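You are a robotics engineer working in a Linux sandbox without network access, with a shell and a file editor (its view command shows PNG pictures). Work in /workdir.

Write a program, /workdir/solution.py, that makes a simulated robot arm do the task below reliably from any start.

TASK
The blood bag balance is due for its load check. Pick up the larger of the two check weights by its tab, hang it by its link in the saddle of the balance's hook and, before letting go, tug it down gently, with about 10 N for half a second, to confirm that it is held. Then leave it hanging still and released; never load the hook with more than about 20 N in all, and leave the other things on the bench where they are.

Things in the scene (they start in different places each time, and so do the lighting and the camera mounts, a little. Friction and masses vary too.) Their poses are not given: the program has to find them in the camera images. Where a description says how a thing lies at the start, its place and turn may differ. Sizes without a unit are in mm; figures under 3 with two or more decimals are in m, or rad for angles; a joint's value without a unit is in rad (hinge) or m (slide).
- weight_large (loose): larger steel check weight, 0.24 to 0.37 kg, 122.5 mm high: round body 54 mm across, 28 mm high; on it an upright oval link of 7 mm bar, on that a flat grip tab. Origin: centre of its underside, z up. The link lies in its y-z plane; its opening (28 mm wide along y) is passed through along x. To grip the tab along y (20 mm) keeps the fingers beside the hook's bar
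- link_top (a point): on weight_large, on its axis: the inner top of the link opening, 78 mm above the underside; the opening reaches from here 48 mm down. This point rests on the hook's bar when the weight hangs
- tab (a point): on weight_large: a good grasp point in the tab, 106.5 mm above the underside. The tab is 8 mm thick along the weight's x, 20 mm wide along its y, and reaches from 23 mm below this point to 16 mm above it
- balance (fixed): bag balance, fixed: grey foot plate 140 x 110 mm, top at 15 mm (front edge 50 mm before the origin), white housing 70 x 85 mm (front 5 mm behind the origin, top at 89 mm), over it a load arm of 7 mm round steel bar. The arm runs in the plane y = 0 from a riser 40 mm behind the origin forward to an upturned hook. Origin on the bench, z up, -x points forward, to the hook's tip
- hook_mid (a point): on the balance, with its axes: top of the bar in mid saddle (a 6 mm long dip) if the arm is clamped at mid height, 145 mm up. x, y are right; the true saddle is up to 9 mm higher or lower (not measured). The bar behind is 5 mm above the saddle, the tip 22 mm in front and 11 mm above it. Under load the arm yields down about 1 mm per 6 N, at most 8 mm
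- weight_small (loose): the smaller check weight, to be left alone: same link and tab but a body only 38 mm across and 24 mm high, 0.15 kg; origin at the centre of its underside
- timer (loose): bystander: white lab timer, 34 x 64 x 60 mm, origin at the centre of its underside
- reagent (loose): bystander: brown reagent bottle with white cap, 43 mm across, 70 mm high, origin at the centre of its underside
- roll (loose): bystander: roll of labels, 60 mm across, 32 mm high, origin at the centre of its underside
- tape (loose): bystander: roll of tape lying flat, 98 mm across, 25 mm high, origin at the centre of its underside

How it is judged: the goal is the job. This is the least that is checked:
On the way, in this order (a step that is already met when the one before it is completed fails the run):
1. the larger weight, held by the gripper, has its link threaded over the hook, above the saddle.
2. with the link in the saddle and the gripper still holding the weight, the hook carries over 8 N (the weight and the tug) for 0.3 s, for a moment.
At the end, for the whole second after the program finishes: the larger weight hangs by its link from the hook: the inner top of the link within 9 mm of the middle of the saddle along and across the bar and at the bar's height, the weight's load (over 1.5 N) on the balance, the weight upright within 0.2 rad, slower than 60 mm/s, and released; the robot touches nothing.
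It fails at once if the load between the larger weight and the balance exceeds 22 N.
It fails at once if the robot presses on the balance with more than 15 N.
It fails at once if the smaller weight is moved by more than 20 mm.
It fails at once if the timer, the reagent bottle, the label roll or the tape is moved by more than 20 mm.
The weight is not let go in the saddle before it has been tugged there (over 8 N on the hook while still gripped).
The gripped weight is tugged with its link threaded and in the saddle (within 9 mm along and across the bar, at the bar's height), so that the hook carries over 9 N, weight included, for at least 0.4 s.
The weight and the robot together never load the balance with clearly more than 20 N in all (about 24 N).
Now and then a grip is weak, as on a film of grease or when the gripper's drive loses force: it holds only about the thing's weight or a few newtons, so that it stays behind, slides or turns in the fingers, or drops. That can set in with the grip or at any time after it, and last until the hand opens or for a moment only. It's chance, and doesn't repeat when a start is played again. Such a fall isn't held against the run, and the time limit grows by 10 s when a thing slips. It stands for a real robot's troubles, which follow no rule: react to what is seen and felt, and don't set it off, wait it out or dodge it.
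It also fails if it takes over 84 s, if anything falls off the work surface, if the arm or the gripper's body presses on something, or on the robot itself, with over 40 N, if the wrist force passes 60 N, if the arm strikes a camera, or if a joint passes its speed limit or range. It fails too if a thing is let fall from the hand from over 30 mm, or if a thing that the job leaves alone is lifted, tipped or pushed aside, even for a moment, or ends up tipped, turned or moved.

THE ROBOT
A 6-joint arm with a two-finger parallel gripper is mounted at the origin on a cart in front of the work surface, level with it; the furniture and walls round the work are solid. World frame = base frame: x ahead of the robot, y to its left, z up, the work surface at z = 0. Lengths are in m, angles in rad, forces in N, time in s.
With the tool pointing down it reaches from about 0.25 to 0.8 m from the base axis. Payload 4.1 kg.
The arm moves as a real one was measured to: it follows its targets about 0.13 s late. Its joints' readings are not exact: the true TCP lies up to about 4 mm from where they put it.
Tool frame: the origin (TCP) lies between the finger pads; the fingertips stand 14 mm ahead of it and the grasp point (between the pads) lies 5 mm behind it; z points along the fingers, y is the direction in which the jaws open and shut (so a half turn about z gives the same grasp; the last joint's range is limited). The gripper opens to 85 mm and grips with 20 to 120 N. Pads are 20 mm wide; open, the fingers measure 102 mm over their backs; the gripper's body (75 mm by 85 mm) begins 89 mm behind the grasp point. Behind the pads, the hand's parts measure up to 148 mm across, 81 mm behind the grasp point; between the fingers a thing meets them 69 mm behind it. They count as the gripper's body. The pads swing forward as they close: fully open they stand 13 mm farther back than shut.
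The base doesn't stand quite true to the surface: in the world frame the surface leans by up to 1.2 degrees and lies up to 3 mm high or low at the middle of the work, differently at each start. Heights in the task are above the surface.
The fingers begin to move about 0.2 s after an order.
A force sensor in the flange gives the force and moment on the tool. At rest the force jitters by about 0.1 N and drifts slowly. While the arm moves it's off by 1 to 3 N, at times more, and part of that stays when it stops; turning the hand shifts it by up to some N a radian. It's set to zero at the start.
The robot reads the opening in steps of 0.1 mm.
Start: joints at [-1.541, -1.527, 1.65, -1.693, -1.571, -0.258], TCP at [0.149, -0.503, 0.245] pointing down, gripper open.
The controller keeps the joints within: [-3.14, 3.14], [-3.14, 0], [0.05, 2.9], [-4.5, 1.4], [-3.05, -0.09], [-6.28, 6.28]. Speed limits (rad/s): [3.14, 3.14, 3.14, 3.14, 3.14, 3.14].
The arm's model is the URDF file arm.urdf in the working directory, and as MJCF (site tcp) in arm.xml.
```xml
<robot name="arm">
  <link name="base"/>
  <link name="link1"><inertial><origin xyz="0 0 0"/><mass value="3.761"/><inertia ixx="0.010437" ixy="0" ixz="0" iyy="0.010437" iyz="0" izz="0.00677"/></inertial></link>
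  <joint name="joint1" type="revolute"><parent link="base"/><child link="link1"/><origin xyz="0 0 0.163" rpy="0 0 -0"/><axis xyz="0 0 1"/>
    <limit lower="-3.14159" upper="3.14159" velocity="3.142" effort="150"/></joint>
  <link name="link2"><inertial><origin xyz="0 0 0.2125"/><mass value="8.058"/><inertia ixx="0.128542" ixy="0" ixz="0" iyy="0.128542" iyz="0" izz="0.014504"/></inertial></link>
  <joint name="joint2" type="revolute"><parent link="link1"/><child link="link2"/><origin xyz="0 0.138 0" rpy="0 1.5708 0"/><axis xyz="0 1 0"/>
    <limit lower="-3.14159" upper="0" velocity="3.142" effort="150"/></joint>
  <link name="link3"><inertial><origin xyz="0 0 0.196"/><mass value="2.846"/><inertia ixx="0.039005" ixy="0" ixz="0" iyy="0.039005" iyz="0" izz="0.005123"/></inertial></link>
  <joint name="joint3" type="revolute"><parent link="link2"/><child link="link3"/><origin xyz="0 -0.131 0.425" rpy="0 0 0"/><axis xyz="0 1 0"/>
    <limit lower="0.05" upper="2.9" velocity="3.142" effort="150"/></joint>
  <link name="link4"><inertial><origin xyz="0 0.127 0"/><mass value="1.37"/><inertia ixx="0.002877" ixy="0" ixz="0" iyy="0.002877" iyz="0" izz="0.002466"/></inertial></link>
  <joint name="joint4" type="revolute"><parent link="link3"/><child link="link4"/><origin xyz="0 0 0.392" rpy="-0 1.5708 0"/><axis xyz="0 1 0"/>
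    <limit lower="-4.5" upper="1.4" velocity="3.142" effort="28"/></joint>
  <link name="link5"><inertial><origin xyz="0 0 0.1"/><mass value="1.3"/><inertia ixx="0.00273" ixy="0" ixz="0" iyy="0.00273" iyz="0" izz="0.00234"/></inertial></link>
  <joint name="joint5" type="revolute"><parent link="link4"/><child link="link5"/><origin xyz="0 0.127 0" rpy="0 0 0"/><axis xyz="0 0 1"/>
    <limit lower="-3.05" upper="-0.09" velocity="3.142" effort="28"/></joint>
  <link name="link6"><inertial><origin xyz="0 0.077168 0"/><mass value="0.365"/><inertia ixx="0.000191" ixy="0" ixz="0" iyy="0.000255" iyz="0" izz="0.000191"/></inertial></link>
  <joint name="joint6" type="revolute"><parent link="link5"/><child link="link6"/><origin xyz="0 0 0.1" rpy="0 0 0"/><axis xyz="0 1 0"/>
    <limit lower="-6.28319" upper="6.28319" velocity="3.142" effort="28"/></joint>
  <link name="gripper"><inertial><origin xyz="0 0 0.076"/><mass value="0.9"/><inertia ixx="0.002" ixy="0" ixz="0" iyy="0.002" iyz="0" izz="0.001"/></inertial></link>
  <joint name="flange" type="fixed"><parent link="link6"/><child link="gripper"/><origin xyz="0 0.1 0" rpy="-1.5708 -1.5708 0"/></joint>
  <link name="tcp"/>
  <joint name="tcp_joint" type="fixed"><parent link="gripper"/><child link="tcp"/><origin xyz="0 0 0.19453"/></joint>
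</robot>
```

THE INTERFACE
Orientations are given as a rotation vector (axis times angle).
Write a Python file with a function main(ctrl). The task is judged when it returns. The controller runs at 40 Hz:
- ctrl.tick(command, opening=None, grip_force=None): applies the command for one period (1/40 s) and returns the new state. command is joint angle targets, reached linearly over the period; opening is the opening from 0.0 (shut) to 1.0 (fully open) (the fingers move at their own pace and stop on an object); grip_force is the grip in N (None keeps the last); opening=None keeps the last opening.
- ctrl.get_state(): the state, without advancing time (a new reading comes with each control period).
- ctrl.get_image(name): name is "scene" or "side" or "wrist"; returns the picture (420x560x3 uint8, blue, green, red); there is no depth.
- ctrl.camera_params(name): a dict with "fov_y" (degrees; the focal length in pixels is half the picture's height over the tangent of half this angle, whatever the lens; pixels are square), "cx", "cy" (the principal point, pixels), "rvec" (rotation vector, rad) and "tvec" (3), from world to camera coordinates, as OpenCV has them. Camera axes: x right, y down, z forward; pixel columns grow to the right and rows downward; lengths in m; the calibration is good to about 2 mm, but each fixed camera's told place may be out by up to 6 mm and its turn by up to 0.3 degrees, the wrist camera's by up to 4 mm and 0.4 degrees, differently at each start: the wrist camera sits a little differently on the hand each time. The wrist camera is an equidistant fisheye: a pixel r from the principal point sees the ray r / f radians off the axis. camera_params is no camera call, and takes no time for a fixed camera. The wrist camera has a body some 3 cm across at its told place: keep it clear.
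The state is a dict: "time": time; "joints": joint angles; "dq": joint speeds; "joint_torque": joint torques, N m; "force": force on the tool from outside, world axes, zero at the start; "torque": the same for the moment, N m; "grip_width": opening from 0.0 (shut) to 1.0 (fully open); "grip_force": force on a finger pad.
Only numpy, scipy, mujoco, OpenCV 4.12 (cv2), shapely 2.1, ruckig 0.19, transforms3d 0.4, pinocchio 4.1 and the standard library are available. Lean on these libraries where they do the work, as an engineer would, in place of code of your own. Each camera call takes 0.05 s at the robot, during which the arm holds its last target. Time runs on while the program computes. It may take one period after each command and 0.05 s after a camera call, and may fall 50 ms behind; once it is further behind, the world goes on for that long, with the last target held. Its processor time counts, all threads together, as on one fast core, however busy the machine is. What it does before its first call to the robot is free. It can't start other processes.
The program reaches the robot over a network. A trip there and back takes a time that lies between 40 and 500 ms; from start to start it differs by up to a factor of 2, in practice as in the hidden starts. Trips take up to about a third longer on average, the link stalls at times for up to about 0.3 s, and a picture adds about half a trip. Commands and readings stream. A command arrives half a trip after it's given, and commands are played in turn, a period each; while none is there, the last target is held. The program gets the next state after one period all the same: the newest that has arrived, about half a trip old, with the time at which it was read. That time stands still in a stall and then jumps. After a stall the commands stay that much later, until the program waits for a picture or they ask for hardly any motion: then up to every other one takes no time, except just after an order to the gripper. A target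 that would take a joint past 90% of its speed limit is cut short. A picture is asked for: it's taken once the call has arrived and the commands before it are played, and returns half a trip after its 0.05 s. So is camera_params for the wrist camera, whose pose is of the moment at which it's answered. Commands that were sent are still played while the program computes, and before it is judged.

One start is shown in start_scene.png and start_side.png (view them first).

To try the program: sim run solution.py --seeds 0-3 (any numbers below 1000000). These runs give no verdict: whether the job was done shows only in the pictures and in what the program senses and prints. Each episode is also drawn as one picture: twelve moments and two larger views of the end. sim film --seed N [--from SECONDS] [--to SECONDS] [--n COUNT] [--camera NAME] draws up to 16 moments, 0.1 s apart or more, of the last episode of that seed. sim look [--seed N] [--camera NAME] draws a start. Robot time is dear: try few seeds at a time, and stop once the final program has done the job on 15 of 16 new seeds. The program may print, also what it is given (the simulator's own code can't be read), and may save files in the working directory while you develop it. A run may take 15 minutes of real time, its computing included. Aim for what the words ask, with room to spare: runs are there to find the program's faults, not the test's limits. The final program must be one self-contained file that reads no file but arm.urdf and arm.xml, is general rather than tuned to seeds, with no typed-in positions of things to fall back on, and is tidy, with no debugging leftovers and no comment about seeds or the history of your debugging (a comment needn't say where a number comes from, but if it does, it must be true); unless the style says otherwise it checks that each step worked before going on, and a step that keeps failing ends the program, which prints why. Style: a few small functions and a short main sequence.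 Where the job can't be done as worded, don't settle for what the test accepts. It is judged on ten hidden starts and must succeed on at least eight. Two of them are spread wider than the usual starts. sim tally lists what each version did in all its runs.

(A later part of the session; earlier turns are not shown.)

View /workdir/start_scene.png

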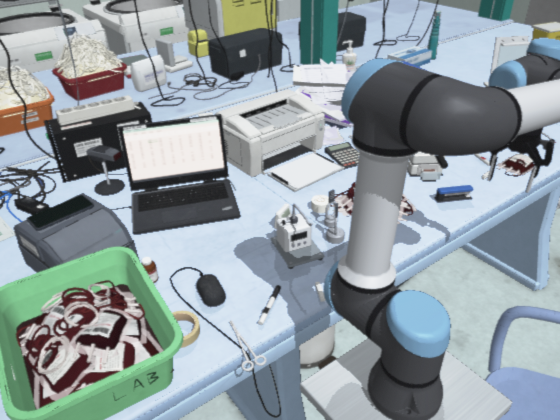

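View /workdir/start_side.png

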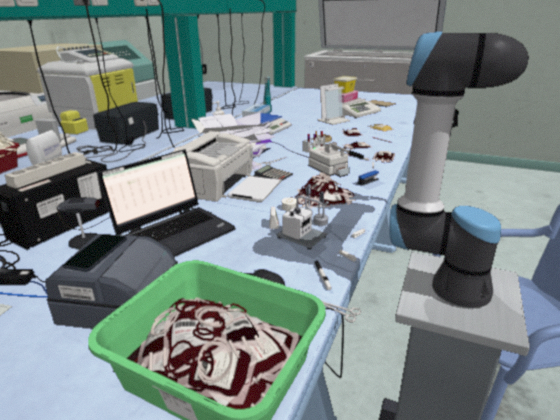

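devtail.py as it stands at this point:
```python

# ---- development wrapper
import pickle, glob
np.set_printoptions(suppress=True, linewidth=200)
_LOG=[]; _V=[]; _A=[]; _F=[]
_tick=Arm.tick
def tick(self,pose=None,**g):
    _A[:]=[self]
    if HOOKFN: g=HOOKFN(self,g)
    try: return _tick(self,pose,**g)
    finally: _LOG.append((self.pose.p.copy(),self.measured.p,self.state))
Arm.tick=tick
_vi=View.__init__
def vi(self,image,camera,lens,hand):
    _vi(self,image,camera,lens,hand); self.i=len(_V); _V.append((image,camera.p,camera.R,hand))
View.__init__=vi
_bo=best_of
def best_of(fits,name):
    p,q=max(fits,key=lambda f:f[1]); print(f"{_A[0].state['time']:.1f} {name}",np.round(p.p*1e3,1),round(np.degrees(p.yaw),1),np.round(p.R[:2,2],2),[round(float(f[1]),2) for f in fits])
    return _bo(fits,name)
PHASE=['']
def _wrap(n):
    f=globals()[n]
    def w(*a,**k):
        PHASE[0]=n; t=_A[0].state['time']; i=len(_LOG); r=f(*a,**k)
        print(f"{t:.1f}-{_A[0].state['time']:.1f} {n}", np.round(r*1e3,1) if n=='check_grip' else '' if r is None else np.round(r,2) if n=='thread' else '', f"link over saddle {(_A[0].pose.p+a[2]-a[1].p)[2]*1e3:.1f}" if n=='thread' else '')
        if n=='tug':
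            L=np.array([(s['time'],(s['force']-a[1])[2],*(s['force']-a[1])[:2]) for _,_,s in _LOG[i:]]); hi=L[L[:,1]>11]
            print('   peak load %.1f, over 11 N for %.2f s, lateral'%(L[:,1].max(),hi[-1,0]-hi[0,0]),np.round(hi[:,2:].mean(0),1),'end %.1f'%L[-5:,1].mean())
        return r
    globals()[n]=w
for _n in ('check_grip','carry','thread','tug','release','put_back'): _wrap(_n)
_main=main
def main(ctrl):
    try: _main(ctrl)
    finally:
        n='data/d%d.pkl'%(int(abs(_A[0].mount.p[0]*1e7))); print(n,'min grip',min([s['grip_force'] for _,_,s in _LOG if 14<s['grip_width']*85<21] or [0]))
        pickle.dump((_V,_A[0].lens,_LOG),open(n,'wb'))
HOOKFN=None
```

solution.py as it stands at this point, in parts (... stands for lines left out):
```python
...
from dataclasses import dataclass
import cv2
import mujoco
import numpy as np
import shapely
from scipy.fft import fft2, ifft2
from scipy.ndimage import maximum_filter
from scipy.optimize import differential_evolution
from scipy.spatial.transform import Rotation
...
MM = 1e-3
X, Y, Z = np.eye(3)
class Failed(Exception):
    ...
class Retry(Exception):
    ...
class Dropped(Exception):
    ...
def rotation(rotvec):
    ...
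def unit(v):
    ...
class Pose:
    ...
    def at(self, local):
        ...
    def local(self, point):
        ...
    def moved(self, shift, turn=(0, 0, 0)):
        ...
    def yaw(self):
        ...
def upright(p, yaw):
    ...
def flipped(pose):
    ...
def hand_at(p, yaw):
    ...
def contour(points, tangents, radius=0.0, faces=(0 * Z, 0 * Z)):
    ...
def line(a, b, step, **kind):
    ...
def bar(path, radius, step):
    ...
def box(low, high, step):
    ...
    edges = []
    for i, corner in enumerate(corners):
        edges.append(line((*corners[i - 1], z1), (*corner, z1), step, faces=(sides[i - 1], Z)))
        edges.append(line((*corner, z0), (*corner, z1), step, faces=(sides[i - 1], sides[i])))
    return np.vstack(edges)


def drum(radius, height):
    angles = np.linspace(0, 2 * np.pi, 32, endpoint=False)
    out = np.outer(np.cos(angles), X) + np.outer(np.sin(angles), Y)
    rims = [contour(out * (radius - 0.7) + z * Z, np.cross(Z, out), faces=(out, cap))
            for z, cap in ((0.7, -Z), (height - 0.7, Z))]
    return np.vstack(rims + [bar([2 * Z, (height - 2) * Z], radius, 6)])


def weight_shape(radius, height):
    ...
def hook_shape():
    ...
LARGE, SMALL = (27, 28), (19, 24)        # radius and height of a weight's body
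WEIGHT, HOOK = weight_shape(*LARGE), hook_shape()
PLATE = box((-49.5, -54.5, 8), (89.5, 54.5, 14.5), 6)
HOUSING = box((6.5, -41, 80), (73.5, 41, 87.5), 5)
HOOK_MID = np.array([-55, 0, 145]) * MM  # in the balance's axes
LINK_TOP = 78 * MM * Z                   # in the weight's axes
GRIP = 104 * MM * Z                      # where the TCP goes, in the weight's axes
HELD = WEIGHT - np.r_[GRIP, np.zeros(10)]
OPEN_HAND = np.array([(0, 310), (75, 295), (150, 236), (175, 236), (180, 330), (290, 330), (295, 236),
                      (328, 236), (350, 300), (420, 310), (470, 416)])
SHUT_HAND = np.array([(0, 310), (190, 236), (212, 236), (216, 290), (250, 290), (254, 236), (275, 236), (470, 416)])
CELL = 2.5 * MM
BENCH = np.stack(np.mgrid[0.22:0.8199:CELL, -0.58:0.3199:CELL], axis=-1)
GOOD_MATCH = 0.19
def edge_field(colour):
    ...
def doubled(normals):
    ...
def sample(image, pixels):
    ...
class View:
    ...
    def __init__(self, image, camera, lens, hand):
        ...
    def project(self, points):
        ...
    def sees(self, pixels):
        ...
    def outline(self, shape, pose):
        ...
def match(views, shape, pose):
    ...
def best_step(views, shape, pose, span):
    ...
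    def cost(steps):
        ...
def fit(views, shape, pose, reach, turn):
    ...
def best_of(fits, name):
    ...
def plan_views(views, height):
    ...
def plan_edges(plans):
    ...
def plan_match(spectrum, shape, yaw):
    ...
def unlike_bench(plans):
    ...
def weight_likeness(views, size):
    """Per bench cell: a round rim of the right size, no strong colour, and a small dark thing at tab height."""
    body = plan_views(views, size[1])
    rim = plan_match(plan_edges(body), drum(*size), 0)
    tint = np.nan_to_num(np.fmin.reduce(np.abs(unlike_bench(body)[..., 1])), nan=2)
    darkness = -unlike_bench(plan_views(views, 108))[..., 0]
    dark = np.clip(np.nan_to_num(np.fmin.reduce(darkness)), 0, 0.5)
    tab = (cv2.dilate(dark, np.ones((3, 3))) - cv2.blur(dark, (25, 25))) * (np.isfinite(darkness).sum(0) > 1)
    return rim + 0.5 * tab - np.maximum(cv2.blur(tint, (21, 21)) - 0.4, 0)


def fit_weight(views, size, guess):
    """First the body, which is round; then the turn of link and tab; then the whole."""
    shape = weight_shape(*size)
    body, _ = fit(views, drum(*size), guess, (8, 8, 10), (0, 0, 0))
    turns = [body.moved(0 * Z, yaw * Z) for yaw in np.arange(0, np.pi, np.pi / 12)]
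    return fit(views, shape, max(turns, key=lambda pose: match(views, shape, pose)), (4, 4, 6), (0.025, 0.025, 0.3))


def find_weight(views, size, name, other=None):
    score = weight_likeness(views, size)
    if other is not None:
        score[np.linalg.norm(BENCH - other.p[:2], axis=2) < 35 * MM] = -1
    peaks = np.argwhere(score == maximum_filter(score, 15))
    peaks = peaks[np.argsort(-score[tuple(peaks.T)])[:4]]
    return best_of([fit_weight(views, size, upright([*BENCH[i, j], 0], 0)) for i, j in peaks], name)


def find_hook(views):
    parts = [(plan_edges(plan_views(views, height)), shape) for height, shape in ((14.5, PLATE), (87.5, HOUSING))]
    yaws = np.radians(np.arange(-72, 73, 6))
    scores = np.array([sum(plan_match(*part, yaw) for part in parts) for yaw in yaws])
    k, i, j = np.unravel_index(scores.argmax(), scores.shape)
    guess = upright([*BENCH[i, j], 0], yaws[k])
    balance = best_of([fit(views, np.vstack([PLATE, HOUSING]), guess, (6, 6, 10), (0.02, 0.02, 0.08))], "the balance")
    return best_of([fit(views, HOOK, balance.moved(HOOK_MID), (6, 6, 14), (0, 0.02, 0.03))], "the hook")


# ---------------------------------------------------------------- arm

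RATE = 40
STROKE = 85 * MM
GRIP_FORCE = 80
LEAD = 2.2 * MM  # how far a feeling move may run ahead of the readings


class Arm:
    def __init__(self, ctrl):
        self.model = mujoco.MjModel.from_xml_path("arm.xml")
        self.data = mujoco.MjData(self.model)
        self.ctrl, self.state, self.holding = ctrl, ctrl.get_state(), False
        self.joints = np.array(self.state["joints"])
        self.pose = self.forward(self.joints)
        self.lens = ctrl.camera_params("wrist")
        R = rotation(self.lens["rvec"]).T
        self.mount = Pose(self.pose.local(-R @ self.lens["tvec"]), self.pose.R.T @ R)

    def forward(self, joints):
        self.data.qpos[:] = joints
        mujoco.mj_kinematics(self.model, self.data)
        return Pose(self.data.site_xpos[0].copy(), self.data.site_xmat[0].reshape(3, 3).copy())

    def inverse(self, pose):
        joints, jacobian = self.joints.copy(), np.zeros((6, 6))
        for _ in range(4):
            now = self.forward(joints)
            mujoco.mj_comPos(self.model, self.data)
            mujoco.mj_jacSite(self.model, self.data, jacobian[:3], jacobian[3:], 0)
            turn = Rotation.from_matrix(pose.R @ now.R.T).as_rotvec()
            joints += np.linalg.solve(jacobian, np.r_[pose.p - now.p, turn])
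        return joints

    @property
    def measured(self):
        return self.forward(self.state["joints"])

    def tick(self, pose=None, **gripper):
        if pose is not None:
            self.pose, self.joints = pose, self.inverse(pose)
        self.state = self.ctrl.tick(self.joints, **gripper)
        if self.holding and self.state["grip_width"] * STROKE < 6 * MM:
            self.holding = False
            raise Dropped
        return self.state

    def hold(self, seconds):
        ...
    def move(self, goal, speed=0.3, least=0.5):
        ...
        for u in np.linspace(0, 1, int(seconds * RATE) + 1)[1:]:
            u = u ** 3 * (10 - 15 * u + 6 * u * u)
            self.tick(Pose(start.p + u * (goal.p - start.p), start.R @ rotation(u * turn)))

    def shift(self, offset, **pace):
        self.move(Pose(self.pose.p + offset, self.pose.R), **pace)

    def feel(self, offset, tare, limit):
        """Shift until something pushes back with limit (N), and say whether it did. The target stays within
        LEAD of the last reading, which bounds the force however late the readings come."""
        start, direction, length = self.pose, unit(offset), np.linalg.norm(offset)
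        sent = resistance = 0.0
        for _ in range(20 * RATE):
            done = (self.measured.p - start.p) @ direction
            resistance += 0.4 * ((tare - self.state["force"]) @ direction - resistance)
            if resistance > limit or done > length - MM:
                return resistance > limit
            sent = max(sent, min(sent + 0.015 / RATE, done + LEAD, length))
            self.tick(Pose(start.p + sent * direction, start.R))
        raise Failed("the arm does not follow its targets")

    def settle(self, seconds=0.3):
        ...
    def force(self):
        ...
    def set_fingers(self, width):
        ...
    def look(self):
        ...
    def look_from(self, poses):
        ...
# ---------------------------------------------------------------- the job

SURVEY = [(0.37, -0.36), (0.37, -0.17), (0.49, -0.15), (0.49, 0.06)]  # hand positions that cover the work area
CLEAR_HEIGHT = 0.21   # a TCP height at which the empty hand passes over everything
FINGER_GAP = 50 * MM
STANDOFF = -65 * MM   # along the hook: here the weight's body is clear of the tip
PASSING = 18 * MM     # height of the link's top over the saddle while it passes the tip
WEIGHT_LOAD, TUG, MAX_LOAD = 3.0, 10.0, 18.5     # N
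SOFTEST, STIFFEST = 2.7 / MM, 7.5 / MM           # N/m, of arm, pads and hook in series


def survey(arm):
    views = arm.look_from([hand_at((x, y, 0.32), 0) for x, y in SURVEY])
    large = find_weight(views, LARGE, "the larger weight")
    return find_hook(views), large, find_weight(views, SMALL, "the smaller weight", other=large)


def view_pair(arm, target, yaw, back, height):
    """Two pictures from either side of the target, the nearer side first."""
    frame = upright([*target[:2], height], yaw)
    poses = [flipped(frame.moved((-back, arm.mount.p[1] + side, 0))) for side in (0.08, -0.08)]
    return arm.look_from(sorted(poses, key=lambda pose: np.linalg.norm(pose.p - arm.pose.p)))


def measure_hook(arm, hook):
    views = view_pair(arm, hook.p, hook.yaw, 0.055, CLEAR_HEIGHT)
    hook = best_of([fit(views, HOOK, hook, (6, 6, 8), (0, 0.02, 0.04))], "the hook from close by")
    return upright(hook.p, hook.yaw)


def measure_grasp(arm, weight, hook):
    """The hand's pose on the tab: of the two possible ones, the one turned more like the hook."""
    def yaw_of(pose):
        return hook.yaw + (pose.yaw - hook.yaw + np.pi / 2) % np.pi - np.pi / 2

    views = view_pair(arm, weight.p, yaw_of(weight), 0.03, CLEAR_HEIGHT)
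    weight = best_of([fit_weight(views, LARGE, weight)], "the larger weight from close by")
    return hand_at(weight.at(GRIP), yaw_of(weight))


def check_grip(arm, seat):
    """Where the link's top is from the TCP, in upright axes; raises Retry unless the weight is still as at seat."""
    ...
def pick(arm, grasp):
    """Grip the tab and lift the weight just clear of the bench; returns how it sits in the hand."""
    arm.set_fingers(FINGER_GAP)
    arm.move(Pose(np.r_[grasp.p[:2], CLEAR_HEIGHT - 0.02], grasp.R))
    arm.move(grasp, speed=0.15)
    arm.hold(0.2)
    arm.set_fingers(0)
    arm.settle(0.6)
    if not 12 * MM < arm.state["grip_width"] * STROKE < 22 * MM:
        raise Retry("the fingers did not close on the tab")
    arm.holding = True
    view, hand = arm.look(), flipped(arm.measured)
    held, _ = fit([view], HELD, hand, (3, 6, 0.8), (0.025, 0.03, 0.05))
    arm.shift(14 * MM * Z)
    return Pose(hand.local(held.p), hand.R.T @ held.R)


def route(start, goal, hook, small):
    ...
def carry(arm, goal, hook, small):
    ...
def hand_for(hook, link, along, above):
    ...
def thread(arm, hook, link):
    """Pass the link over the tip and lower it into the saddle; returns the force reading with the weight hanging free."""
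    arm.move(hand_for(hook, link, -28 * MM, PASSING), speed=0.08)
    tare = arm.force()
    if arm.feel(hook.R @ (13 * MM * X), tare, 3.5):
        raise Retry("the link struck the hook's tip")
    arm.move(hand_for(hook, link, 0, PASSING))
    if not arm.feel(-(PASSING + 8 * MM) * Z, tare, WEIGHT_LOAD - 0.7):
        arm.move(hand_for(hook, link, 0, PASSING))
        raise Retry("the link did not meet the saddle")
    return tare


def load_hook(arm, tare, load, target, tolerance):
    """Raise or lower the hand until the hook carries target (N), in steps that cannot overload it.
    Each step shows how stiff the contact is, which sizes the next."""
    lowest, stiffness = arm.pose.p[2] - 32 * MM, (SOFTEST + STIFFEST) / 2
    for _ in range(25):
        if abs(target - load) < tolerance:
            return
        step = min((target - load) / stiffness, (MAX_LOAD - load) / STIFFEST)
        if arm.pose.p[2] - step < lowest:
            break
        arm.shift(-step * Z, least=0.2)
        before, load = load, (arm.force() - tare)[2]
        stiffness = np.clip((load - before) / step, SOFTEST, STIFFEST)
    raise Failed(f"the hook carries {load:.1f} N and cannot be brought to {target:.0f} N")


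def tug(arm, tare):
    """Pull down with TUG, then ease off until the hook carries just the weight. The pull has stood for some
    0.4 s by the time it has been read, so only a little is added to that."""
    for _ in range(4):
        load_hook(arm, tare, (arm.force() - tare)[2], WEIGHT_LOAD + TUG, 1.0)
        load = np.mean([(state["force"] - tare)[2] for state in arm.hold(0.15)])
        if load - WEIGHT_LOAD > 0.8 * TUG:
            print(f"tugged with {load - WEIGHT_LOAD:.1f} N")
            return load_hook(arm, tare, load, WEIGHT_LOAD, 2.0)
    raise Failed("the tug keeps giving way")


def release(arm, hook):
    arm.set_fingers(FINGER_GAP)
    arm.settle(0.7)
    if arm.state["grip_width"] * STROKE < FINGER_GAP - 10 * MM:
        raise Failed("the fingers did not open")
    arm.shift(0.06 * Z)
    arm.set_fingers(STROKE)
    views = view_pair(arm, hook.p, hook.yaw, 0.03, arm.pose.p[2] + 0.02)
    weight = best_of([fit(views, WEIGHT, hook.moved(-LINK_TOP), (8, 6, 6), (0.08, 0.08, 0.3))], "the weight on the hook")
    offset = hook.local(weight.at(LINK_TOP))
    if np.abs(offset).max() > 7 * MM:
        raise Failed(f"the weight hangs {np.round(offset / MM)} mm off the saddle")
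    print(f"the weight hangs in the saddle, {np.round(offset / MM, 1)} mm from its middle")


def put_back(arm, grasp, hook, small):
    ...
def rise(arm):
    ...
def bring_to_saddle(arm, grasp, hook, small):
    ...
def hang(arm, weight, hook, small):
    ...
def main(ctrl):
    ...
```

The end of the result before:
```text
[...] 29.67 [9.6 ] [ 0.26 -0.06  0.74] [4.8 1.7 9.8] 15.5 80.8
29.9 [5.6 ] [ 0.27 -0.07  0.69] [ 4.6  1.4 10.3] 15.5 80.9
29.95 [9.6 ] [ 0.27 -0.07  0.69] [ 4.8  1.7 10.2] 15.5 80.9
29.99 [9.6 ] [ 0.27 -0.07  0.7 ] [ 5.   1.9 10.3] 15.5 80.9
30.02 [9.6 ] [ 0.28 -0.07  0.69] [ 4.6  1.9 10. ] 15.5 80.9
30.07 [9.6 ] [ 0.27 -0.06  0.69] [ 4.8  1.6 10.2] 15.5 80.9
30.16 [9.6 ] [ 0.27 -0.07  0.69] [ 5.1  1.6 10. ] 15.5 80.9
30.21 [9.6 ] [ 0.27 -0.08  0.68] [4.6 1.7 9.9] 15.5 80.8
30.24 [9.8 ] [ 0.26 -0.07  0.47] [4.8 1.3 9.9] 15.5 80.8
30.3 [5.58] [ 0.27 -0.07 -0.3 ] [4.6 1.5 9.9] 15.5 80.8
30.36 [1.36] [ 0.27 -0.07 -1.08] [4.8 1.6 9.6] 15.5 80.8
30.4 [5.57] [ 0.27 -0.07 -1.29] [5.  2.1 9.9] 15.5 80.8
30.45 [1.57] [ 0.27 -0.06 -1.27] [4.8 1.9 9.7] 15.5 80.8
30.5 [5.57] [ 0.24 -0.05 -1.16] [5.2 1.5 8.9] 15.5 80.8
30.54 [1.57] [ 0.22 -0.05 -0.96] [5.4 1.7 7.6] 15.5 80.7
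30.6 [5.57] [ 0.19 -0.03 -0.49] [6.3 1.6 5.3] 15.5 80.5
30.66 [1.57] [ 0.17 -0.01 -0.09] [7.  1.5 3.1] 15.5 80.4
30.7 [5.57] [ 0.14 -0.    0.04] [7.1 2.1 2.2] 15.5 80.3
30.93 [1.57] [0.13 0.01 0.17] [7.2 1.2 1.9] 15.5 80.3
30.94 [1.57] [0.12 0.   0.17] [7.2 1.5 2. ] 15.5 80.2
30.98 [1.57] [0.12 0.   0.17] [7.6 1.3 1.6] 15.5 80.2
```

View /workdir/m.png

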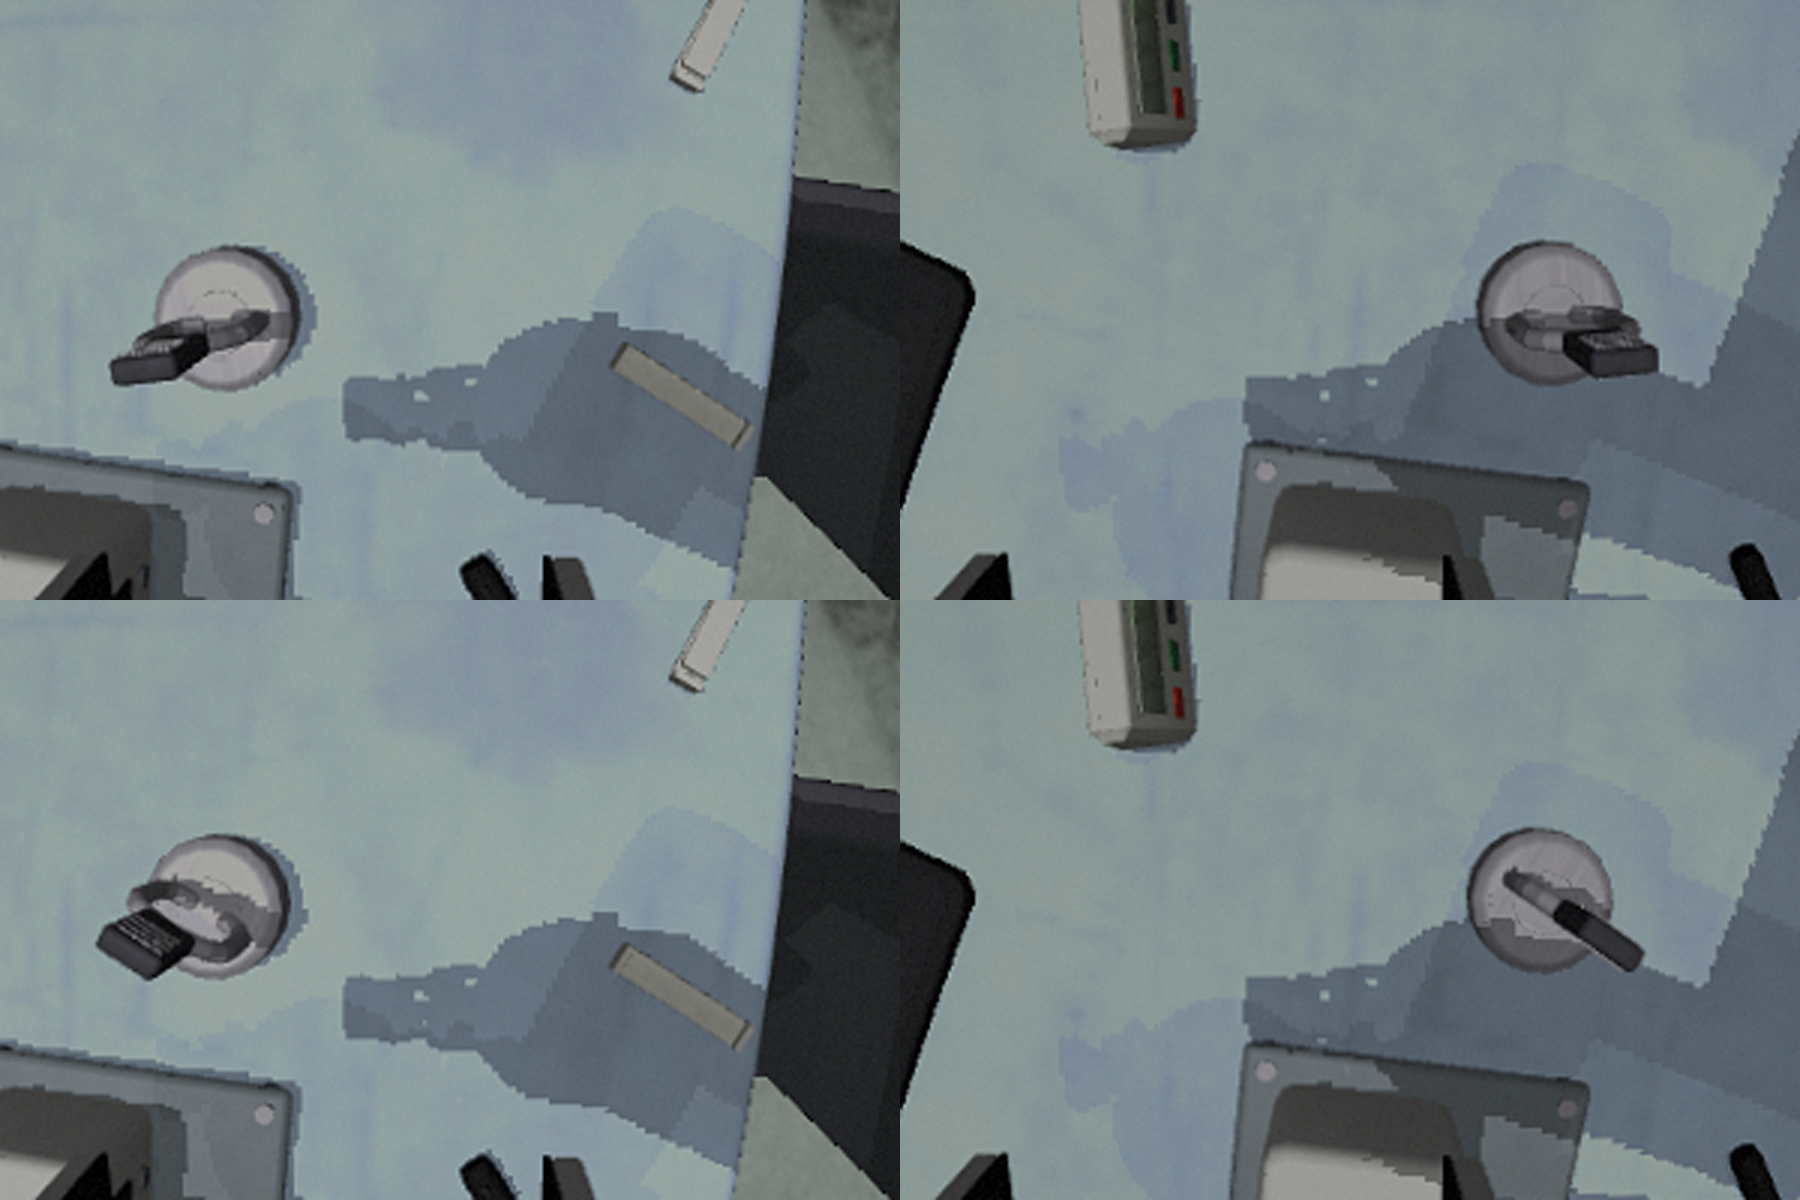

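```bash
cd /workdir; cat > tm.py <<'E'
import pickle,glob,time
import solution as S
from solution import *
np.set_printoptions(suppress=True,linewidth=200)
D=[]
for f in sorted(glob.glob('data/d*.pkl')):
    o,lens,l=pickle.load(open(f,'rb'));V=[View(im,Pose(p,R),lens,h) for im,p,R,h in o[:8]]
    D.append((f,V,find_weight(V[:4],LARGE,'')))
def mk(rims):
    def drum(radius,height):
        a=np.linspace(0,2*np.pi,32,endpoint=False);out=np.outer(np.cos(a),X)+np.outer(np.sin(a),Y)
        R=[contour(out*(radius-dr)+(height-dz if cap>0 else dz)*Z,np.cross(Z,out),faces=(out,cap*Z)) for dr,dz,cap in rims]
        return np.vstack(R+[bar([2*Z,(height-3)*Z],radius,6)])
    return drum
for rims in ([(.7,.7,-1),(.7,.7,1)],[(0,0,-1),(0,2.5,1)],[(0,2,-1),(0,2.5,1)],[(0,1,-1),(.5,2,1)],[(0,1,-1),(0,4,1)],[(0,1,-1),(0,2.5,1),(2.5,0,1)]):
    S.drum=mk(rims);sh=weight_shape(*LARGE);out=[]
    for f,V,w in D:
        fits=[fit(V[6:],sh,upright(w.p,w.yaw+a),(7,7,9),(.025,.025,.3)) for a in np.arange(6)*np.pi/6]
        p,q=max(fits,key=lambda x:x[1]); far=[s for pp,s in fits if abs(np.sin(pp.yaw-p.yaw))>.3]
        out.append((q,max(far),np.degrees(np.arcsin(np.sin(p.yaw-w.yaw))),(p.at(GRIP)-w.at(GRIP))[2]*1e3))
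    print(rims,np.mean(out,0).round(3));print(np.array(out).T.round(2))
E
python tm.py
```

```text
[(0.7, 0.7, -1), (0.7, 0.7, 1)] [ 0.312  0.24  -1.624  1.417]
[[ 0.3   0.29  0.35  0.28  0.33  0.37  0.27]
 [ 0.27  0.23  0.24  0.23  0.24  0.26  0.2 ]
 [-4.21 -5.1   0.64 -8.94  3.79  1.88  0.58]
 [-1.82 -1.68  1.25  8.4   2.13 -0.83  2.47]]
[(0, 0, -1), (0, 2.5, 1)] [0.312 0.244 1.136 0.806]
[[ 0.31  0.29  0.35  0.27  0.34  0.37  0.27]
 [ 0.28  0.24  0.25  0.24  0.25  0.25  0.19]
 [-4.26 -4.42  1.53  9.94  4.41  0.93 -0.18]
 [-1.04 -1.33  1.23  4.7  -0.09  2.12  0.05]]
[(0, 2, -1), (0, 2.5, 1)] [ 0.313  0.24  -1.438  1.355]
[[ 0.3   0.28  0.35  0.28  0.33  0.37  0.27]
 [ 0.28  0.24  0.25  0.21  0.25  0.25  0.2 ]
 [-4.04 -3.91  1.11 -8.46  4.22  1.25 -0.24]
 [-2.62 -2.98  1.29  8.62  2.43  1.42  1.33]]
[(0, 1, -1), (0.5, 2, 1)] [ 0.311  0.242 -1.273  2.103]
[[ 0.3   0.28  0.35  0.28  0.33  0.37  0.26]
 [ 0.27  0.25  0.25  0.24  0.24  0.25  0.2 ]
 [-4.05 -4.45  1.36 -8.12  4.55  1.74  0.06]
 [-1.77 -1.29  2.05  8.64  3.02  2.23  1.84]]
[(0, 1, -1), (0, 4, 1)] [ 0.317  0.245 -1.538  1.452]
[[ 0.31  0.29  0.35  0.28  0.34  0.37  0.27]
 [ 0.28  0.25  0.25  0.24  0.25  0.25  0.19]
 [-4.28 -4.49  1.24 -8.9   4.21  1.33  0.12]
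 [-0.32 -1.43  1.44  8.78 -0.12  1.44  0.37]]
[(0, 1, -1), (0, 2.5, 1), (2.5, 0, 1)] [0.299 0.242 0.298 3.008]
[[ 0.3   0.28  0.33  0.27  0.33  0.35  0.25]
 [ 0.28  0.25  0.24  0.24  0.25  0.25  0.19]
 [-4.88  8.58  0.82 -8.41  4.37  1.65 -0.04]
 [ 1.69  3.69  2.74  9.02 -0.02  2.73  1.2 ]]
```

```bash
cd /workdir; python - <<'E'
s=open('solution.py').read()
def between(a,b,new):
    global s
    i=s.index(a);j=s.index(b);s=s[:i]+new+s[j:]
def rep(a,b):
    global s
    assert a in s,a; s=s.replace(a,b)
rep('''    rims = [contour(out * (radius - 0.7) + z * Z, np.cross(Z, out), faces=(out, cap))
            for z, cap in ((0.7, -Z), (height - 0.7, Z))]
    return np.vstack(rims + [bar([2 * Z, (height - 2) * Z], radius, 6)])''','''    rims = [contour(out * radius + z * Z, np.cross(Z, out), faces=(out, cap)) for z, cap in ((1, -Z), (height - 3, Z))]
    return np.vstack(rims + [bar([2 * Z, (height - 3) * Z], radius, 6)])''')
rep('''def drum(radius, height):
''','''def drum(radius, height):
    """A weight's round body, whose upper rim is chamfered."""
''')
between("def fit_weight","def find_weight",'''def fit_weight(views, size, guess):
    """First the body, which is round; then the whole, starting from several turns of link and tab."""
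    shape = weight_shape(*size)
    body, _ = fit(views, drum(*size), guess, (8, 8, 8), (0, 0, 0))
    return [fit(views, shape, body.moved(0 * Z, yaw * Z), (5, 5, 8), (0.025, 0.025, 0.35))
            for yaw in np.arange(5) * np.pi / 5]


''')
rep("best_of([fit_weight(views, size, upright([*BENCH[i, j], 0], 0)) for i, j in peaks], name)","best_of([found for i, j in peaks for found in fit_weight(views, size, upright([*BENCH[i, j], 0], 0))], name)")
rep("best_of([fit_weight(views, LARGE, weight)],","best_of(fit_weight(views, LARGE, upright(weight.p, weight.yaw)),")
rep("body = plan_views(views, size[1])","body = plan_views(views, size[1] - 3)")
rep('''    views = view_pair(arm, weight.p, yaw_of(weight), 0.03, CLEAR_HEIGHT)
''','''    aslant = yaw_of(weight) + np.copysign(np.pi / 3, hook.yaw - yaw_of(weight))  # the link shows badly edge-on
    views = view_pair(arm, weight.p, aslant, 0.045, CLEAR_HEIGHT)
''')
rep("for side in (0.08, -0.08)","for side in (0.095, -0.095)")
rep("hand, (3, 6, 0.8)","hand, (6, 6, 0.8)")
rep("LEAD = 2.2 * MM  # how far a feeling move may run ahead of the readings\n","")
rep("def feel(self, offset, tare, limit):","def feel(self, offset, tare, limit, lead=1.8 * MM):")
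rep("        LEAD of the last","        lead of the last")
rep("done + LEAD","done + lead")
rep("done > length - MM","done > length - lead / 2")
rep("7.5 / MM ","9.0 / MM ")
rep('''    if not arm.feel(-(PASSING + 8 * MM) * Z, tare, WEIGHT_LOAD - 0.7):
''','''    if not (arm.feel((4 * MM - PASSING) * Z, tare, TOUCH) or arm.feel(-11 * MM * Z, tare, TOUCH, lead=0.9 * MM)):
''')
rep("WEIGHT_LOAD, TUG, MAX_LOAD = 3.0, 10.0, 18.5     # N","TOUCH, WEIGHT_LOAD, TUG, MAX_LOAD = 2.0, 3.0, 10.0, 18.5  # N")
rep("/ MM           # N/m","/ MM  # N/m")
rep("        if abs(target - load) < tolerance:\n            return\n","        if abs(target - load) < tolerance:\n            return load\n")
between("def tug","def release",'''def tug(arm, tare):
    """Pull down with TUG, then ease off until the hook carries just the weight. Waiting for the pull to be
    read is what holds it for half a second; the readings show afterwards whether it did."""
    for _ in range(4):
        first = len(arm.readings)
        load = load_hook(arm, tare, (arm.force() - tare)[2], WEIGHT_LOAD + TUG, 1.2)
        load_hook(arm, tare, load, WEIGHT_LOAD, 2.0)
        times = [s["time"] for s in arm.readings[first:] if (s["force"] - tare)[2] > load - 1.5]
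        if times[-1] - times[0] >= 0.5:
            print(f"tugged with {load - WEIGHT_LOAD:.1f} N for {times[-1] - times[0]:.1f} s")
            return
    raise Failed("the tug keeps giving way")


''')
rep("self.ctrl, self.state, self.holding = ctrl, ctrl.get_state(), False","self.ctrl, self.readings, self.holding = ctrl, [ctrl.get_state()], False")
rep("        self.state = self.ctrl.tick(self.joints, **gripper)\n","        self.readings.append(self.ctrl.tick(self.joints, **gripper))\n")
rep("    @property\n    def measured","    @property\n    def state(self):\n        return self.readings[-1]\n\n    @property\n    def measured")
between("def survey","def view_pair",'''def survey(arm):
    """The hook and both weights, roughly; if one cannot be made out, pictures from nearer the robot are added."""
    views = []
    for spots in (SURVEY, np.array(SURVEY[::-1]) - (0.05, 0.06)):
        views += arm.look_from([hand_at((x, y, 0.32), 0) for x, y in spots])
        try:
            large = find_weight(views, LARGE, "the larger weight")
            return find_hook(views), large, find_weight(views, SMALL, "the smaller weight", other=large)
        except Failed as why:
            print(why)
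    raise Failed("the survey of the bench failed twice")


''')
open('solution.py','w').write(s)
d=open('devtail.py').read()
d=d.replace("[round(float(f[1]),2) for f in fits]","[round(float(f[1]),2) for f in fits] if len(fits)<6 else np.round(np.array([f[1] for f in fits]).reshape(-1,5).max(1),2)")
d=d.replace("'end %.1f'%L[-5:,1].mean())","'end %.1f'%L[-5:,1].mean())")
open('devtail.py','w').write(d)
E
cat solution.py devtail.py > dev.py; sim run dev.py --seeds 6-7 | grep -v picture;  sim run dev.py --seeds 12-15 | grep -v picture
```

```text
seed 6: ran (48.82 s, 3.27 s of it while the program computed)
  peaks (forces smoothed over 0.04 s; joint_speed as a share of its limit): {'wrist_N': 10.23, 'joint_speed': 0.58}
  printed:
    5.9 the larger weight [506.5 -69.2   6.5] 91.8 [-0.01  0.01] [0.27 0.13 0.1  0.15]
    5.9 the balance [531.1  49.6   7.4] -3.0 [ 0.01 -0.01] [0.31]
    5.9 the hook [478.   50.2 154.4] -2.0 [ 0.02 -0.01] [0.44]
    5.9 the smaller weight [ 450.4 -355.1    7.3] 24.0 [ 0.01 -0.02] [0.31 0.12 0.13 0.08]
    11.2 the hook from close by [481.1  51.  152. ] -2.0 [ 0.   -0.01] [0.38]
    14.1 the larger weight from close by [508.  -70.6  11.2] 98.8 [-0.   -0.02] [0.31, 0.28, 0.18, 0.18, 0.24]
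    putting the weight back: it has moved in the fingers (15 mm, 0.01 rad, match 0.29)
    18.7-20.5 put_back  
    24.6 the larger weight from close by [505.3 -71.1  10.5] 97.3 [-0.   -0.02] [0.32, 0.28, 0.16, 0.2, 0.24]
    28.6-29.2 check_grip [ -1.5  -0.6 -27.3] 
    29.2-31.7 carry  
    31.7-32.3 check_grip [ -1.5  -0.7 -27.5] 
    32.3-39.6 thread [-5.19 -1.25 -2.53] link over saddle 0.2
    tugged with 10.0 N for 0.7 s
    39.6-43.4 tug  
       peak load 13.5, over 11 N for 0.72 s, lateral [-2.2  0.5] end 3.3
    47.4 the weight on the hook [478.2  51.4  75.3] -0.8 [ 0.03 -0.03] [0.27]
    the weight hangs in the saddle, [-0.3 -1.9  1.3] mm from its middle
    43.4-47.4 release  
    data/d787329.pkl min grip 0.37834620103240013
seed 7: ran (81.52 s, 4.4 s of it while the program computed)
  peaks (forces smoothed over 0.04 s; joint_speed as a share of its limit): {'wrist_N': 11.01, 'joint_speed': 0.58}
  printed:
    6.3 the larger weight [ 374.2 -390.5   -4.4] 155.3 [ 0.   -0.03] [0.37 0.17 0.12 0.05]
    6.3 the balance [556.6 -42.2   0.4] -8.8 [-0.02 -0.02] [0.32]
    6.3 the hook [500.8 -38.7 150. ] -7.0 [-0.   -0.02] [0.39]
    6.3 the smaller weight [ 421.8 -174.3    2.1] 159.1 [-0.03 -0.01] [0.28 0.12 0.08 0.05]
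    12.1 the hook from close by [502.5 -38.3 148.9] -7.7 [-0.02 -0.02] [0.44]
    15.8 the larger weight from close by [ 372.2 -390.9  -12.2] 149.6 [ 0.01 -0.03] [0.29, 0.23, 0.17, 0.18, 0.21]
    20.6-21.3 check_grip [ -0.6   2.  -24.5] 
    21.3-25.4 carry  
    25.4-26.1 check_grip [ -0.7   2.  -24.9] 
    putting the weight back: the link did not meet the saddle
    37.6-40.7 carry  
    36.7-48.7 put_back  
    53.2 the larger weight from close by [ 371.2 -393.8   -9.6] 149.6 [-0.   -0.02] [0.29, 0.24, 0.18, 0.2, 0.28]
    57.9-58.6 check_grip [ -0.1   2.1 -27.5] 
    58.6-62.7 carry  
    62.7-63.3 check_grip [ -1.    2.3 -26. ] 
    63.3-73.4 thread [-2.68  1.4  -3.  ] link over saddle -6.9
    tugged with 11.0 N for 0.8 s
    73.4-75.8 tug  
       peak load 14.2, over 11 N for 0.80 s, lateral [-0.5  1.4] end 1.9
    80.0 the weight on the hook [500.6 -39.7  78. ] -7.3 [ 0.01 -0.02] [0.23]
    stopped: the weight hangs [-1. -3.  7.] mm off the saddle
    data/d787250.pkl min grip 3.6407276420504786
2 run
seed 12: ran (43.35 s, 3.54 s of it while the program computed)
  peaks (forces smoothed over 0.04 s; joint_speed as a share of its limit): {'wrist_N': 9.55, 'joint_speed': 0.58}
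  printed:
    6.2 the larger weight [ 465.1 -309.     3.4] 153.7 [-0.02 -0.01] [0.4  0.07 0.13 0.19]
    6.2 the balance [582.1  46.1   3.4] -10.7 [-0.01  0.01] [0.38]
    6.2 the hook [526.2  56.1 144.9] -10.6 [-0.02  0.01] [0.48]
    6.2 the smaller weight [ 455.5 -206.5    5.8] 1.0 [-0.01 -0.  ] [0.33 0.08 0.14 0.1 ]
    12.0 the hook from close by [528.5  55.1 143.6] -9.8 [-0.02  0.01] [0.42]
    15.9 the larger weight from close by [ 463.2 -309.2    9.3] 153.4 [-0.01 -0.01] [0.35, 0.23, 0.17, 0.2, 0.23]
    20.2-20.9 check_grip [  0.8   1.  -27.5] 
    20.9-25.1 carry  
    25.1-25.8 check_grip [  1.    0.8 -25.7] 
    25.8-33.4 thread [-0.11 -0.61 -3.32] link over saddle 2.2
    tugged with 9.7 N for 0.8 s
    33.4-37.6 tug  
       peak load 13.0, over 11 N for 0.79 s, lateral [-1.6 -0. ] end 3.2
    41.9 the weight on the hook [528.2  55.6  66. ] -7.6 [-0.02 -0.03] [0.26]
    the weight hangs in the saddle, [-1.2 -2.1  0.3] mm from its middle
    37.6-41.9 release  
    data/d787326.pkl min grip 0.255017364397645
seed 13: stopped at 104.01 s: out of time (104.01 s, 4.78 s of it while the program computed)
  peaks (forces smoothed over 0.04 s; joint_speed as a share of its limit): {'wrist_N': 8.96, 'joint_speed': 0.58}
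  printed:
    5.9 the larger weight [ 577.5 -265.8    3.3] 137.0 [-0. -0.] [0.33 0.05 0.12 0.05]
    5.9 the balance [638.2  91.5   3.2] -7.4 [-0.01  0.  ] [0.33]
    5.9 the hook [583.5  98.5 142.1] -7.1 [0. 0.] [0.38]
    5.9 the smaller weight [ 471.8 -179.1    5.5] 36.8 [-0.  0.] [0.25 0.06 0.02 0.04]
    11.3 the hook from close by [586.4  97.2 142.7] -6.9 [ 0.01 -0.  ] [0.41]
    14.6 the larger weight from close by [ 575.6 -268.2    4.4] 138.6 [ 0.   -0.01] [0.27, 0.21, 0.15, 0.16, 0.2]
    putting the weight back: the grip is weak (29 N)
    19.6-21.1 put_back  
    25.4 the larger weight from close by [ 574.1 -270.5   -8.9] 138.3 [ 0.01 -0.02] [0.25, 0.21, 0.16, 0.18, 0.19]
    putting the weight back: it has moved in the fingers (14 mm, 0.06 rad, match 0.20)
    30.2-33.5 put_back  
    37.8 the larger weight from close by [ 572.4 -272.9   -5.4] 138.4 [ 0.01 -0.02] [0.23, 0.2, 0.15, 0.19, 0.2]
    42.2-42.8 check_grip [ -2.3  -1.3 -24.8] 
    42.8-46.6 carry  
    46.6-47.1 check_grip [ -2.3  -1.2 -24.7] 
    putting the weight back: the link did not meet the saddle
    57.3-60.2 carry  
    56.3-66.8 put_back  
    71.0 the larger weight from close by [ 570.7 -273.8    4.9] 138.1 [ 0.   -0.01] [0.26, 0.21, 0.15, 0.14, 0.19]
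    75.2-75.8 check_grip [ -3.7  -2.8 -27.7] 
    75.8-79.8 carry  
    79.8-80.4 check_grip [ -3.6  -2.7 -27.1] 
    80.4-87.5 thread [ 1.22 -2.32 -2.55] link over saddle -1.0
    tugged with 8.9 N for 6.4 s
    87.5-100.0 tug  
       peak load 12.2, over 11 N for 0.70 s, lateral [0.2 0.5] end 3.3
    data/d787344.pkl min grip 1.0637806355953217
seed 14: stopped at 18.07 s: the force at the wrist passed 60 N (18.07 s, 3.31 s of it while the program computed)
  peaks (forces smoothed over 0.04 s; joint_speed as a share of its limit): {'wrist_N': 62.16, 'joint_speed': 0.58}
  printed:
    6.4 the larger weight [ 435.6 -128.2    3. ] 79.8 [-0.02  0.  ] [0.06 0.28 0.06 0.11]
    6.4 the balance [ 545.6 -115.6   -0.3] 15.6 [-0.02 -0.01] [0.31]
    6.4 the hook [ 488.6 -131.2  141.3] 15.7 [-0.02 -0.01] [0.29]
    6.4 the smaller weight [ 418.9 -331.     1.1] 151.6 [-0.01 -0.01] [0.3  0.07 0.08 0.1 ]
    12.6 the hook from close by [ 490.8 -131.5  138.9] 15.5 [-0.01 -0.01] [0.36]
    15.4 the larger weight from close by [ 437.5 -128.8   -1.4] 83.1 [-0.01  0.  ] [0.26, 0.19, 0.11, 0.13, 0.2]
    data/d787305.pkl min grip 0
seed 15: ran (41.38 s, 3.77 s of it while the program computed)
  peaks (forces smoothed over 0.04 s; joint_speed as a share of its limit): {'wrist_N': 9.88, 'joint_speed': 0.57}
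  printed:
    6.1 the larger weight [ 391.4 -267.7   -4.7] 48.6 [-0.01 -0.02] [0.36 0.1  0.12 0.05]
    6.1 the balance [491.1  -3.    1.2] -15.1 [ 0.   -0.02] [0.32]
    6.1 the hook [438.5   8.9 152.8] -15.1 [ 0.   -0.02] [0.39]
    6.1 the smaller weight [ 492.2 -258.2    0.8] 34.7 [-0.   -0.02] [0.33 0.13 0.11 0.04]
    12.1 the hook from close by [442.1   9.1 151.9] -14.6 [-0.01 -0.01] [0.37]
    14.8 the larger weight from close by [ 391.1 -266.6   -4.6] 52.3 [ 0.   -0.02] [0.33, 0.28, 0.19, 0.13, 0.18]
    19.2-19.8 check_grip [ -2.8   4.  -25.5] 
    19.8-23.2 carry  
    23.2-23.8 check_grip [ -3.    3.8 -25.5] 
    23.8-31.9 thread [-2.54  0.05 -2.43] link over saddle -2.3
    tugged with 9.8 N for 0.6 s
    31.9-35.8 tug  
       peak load 13.0, over 11 N for 0.64 s, lateral [-2.7  0.7] end 3.3
    40.0 the weight on the hook [441.8  10.6  74.6] -14.9 [ 0.01 -0.04] [0.27]
    the weight hangs in the saddle, [ 0.8 -1.3  0.7] mm from its middle
    35.8-40.0 release  
    data/d787274.pkl min grip 0.21527570206671953
4 run
```

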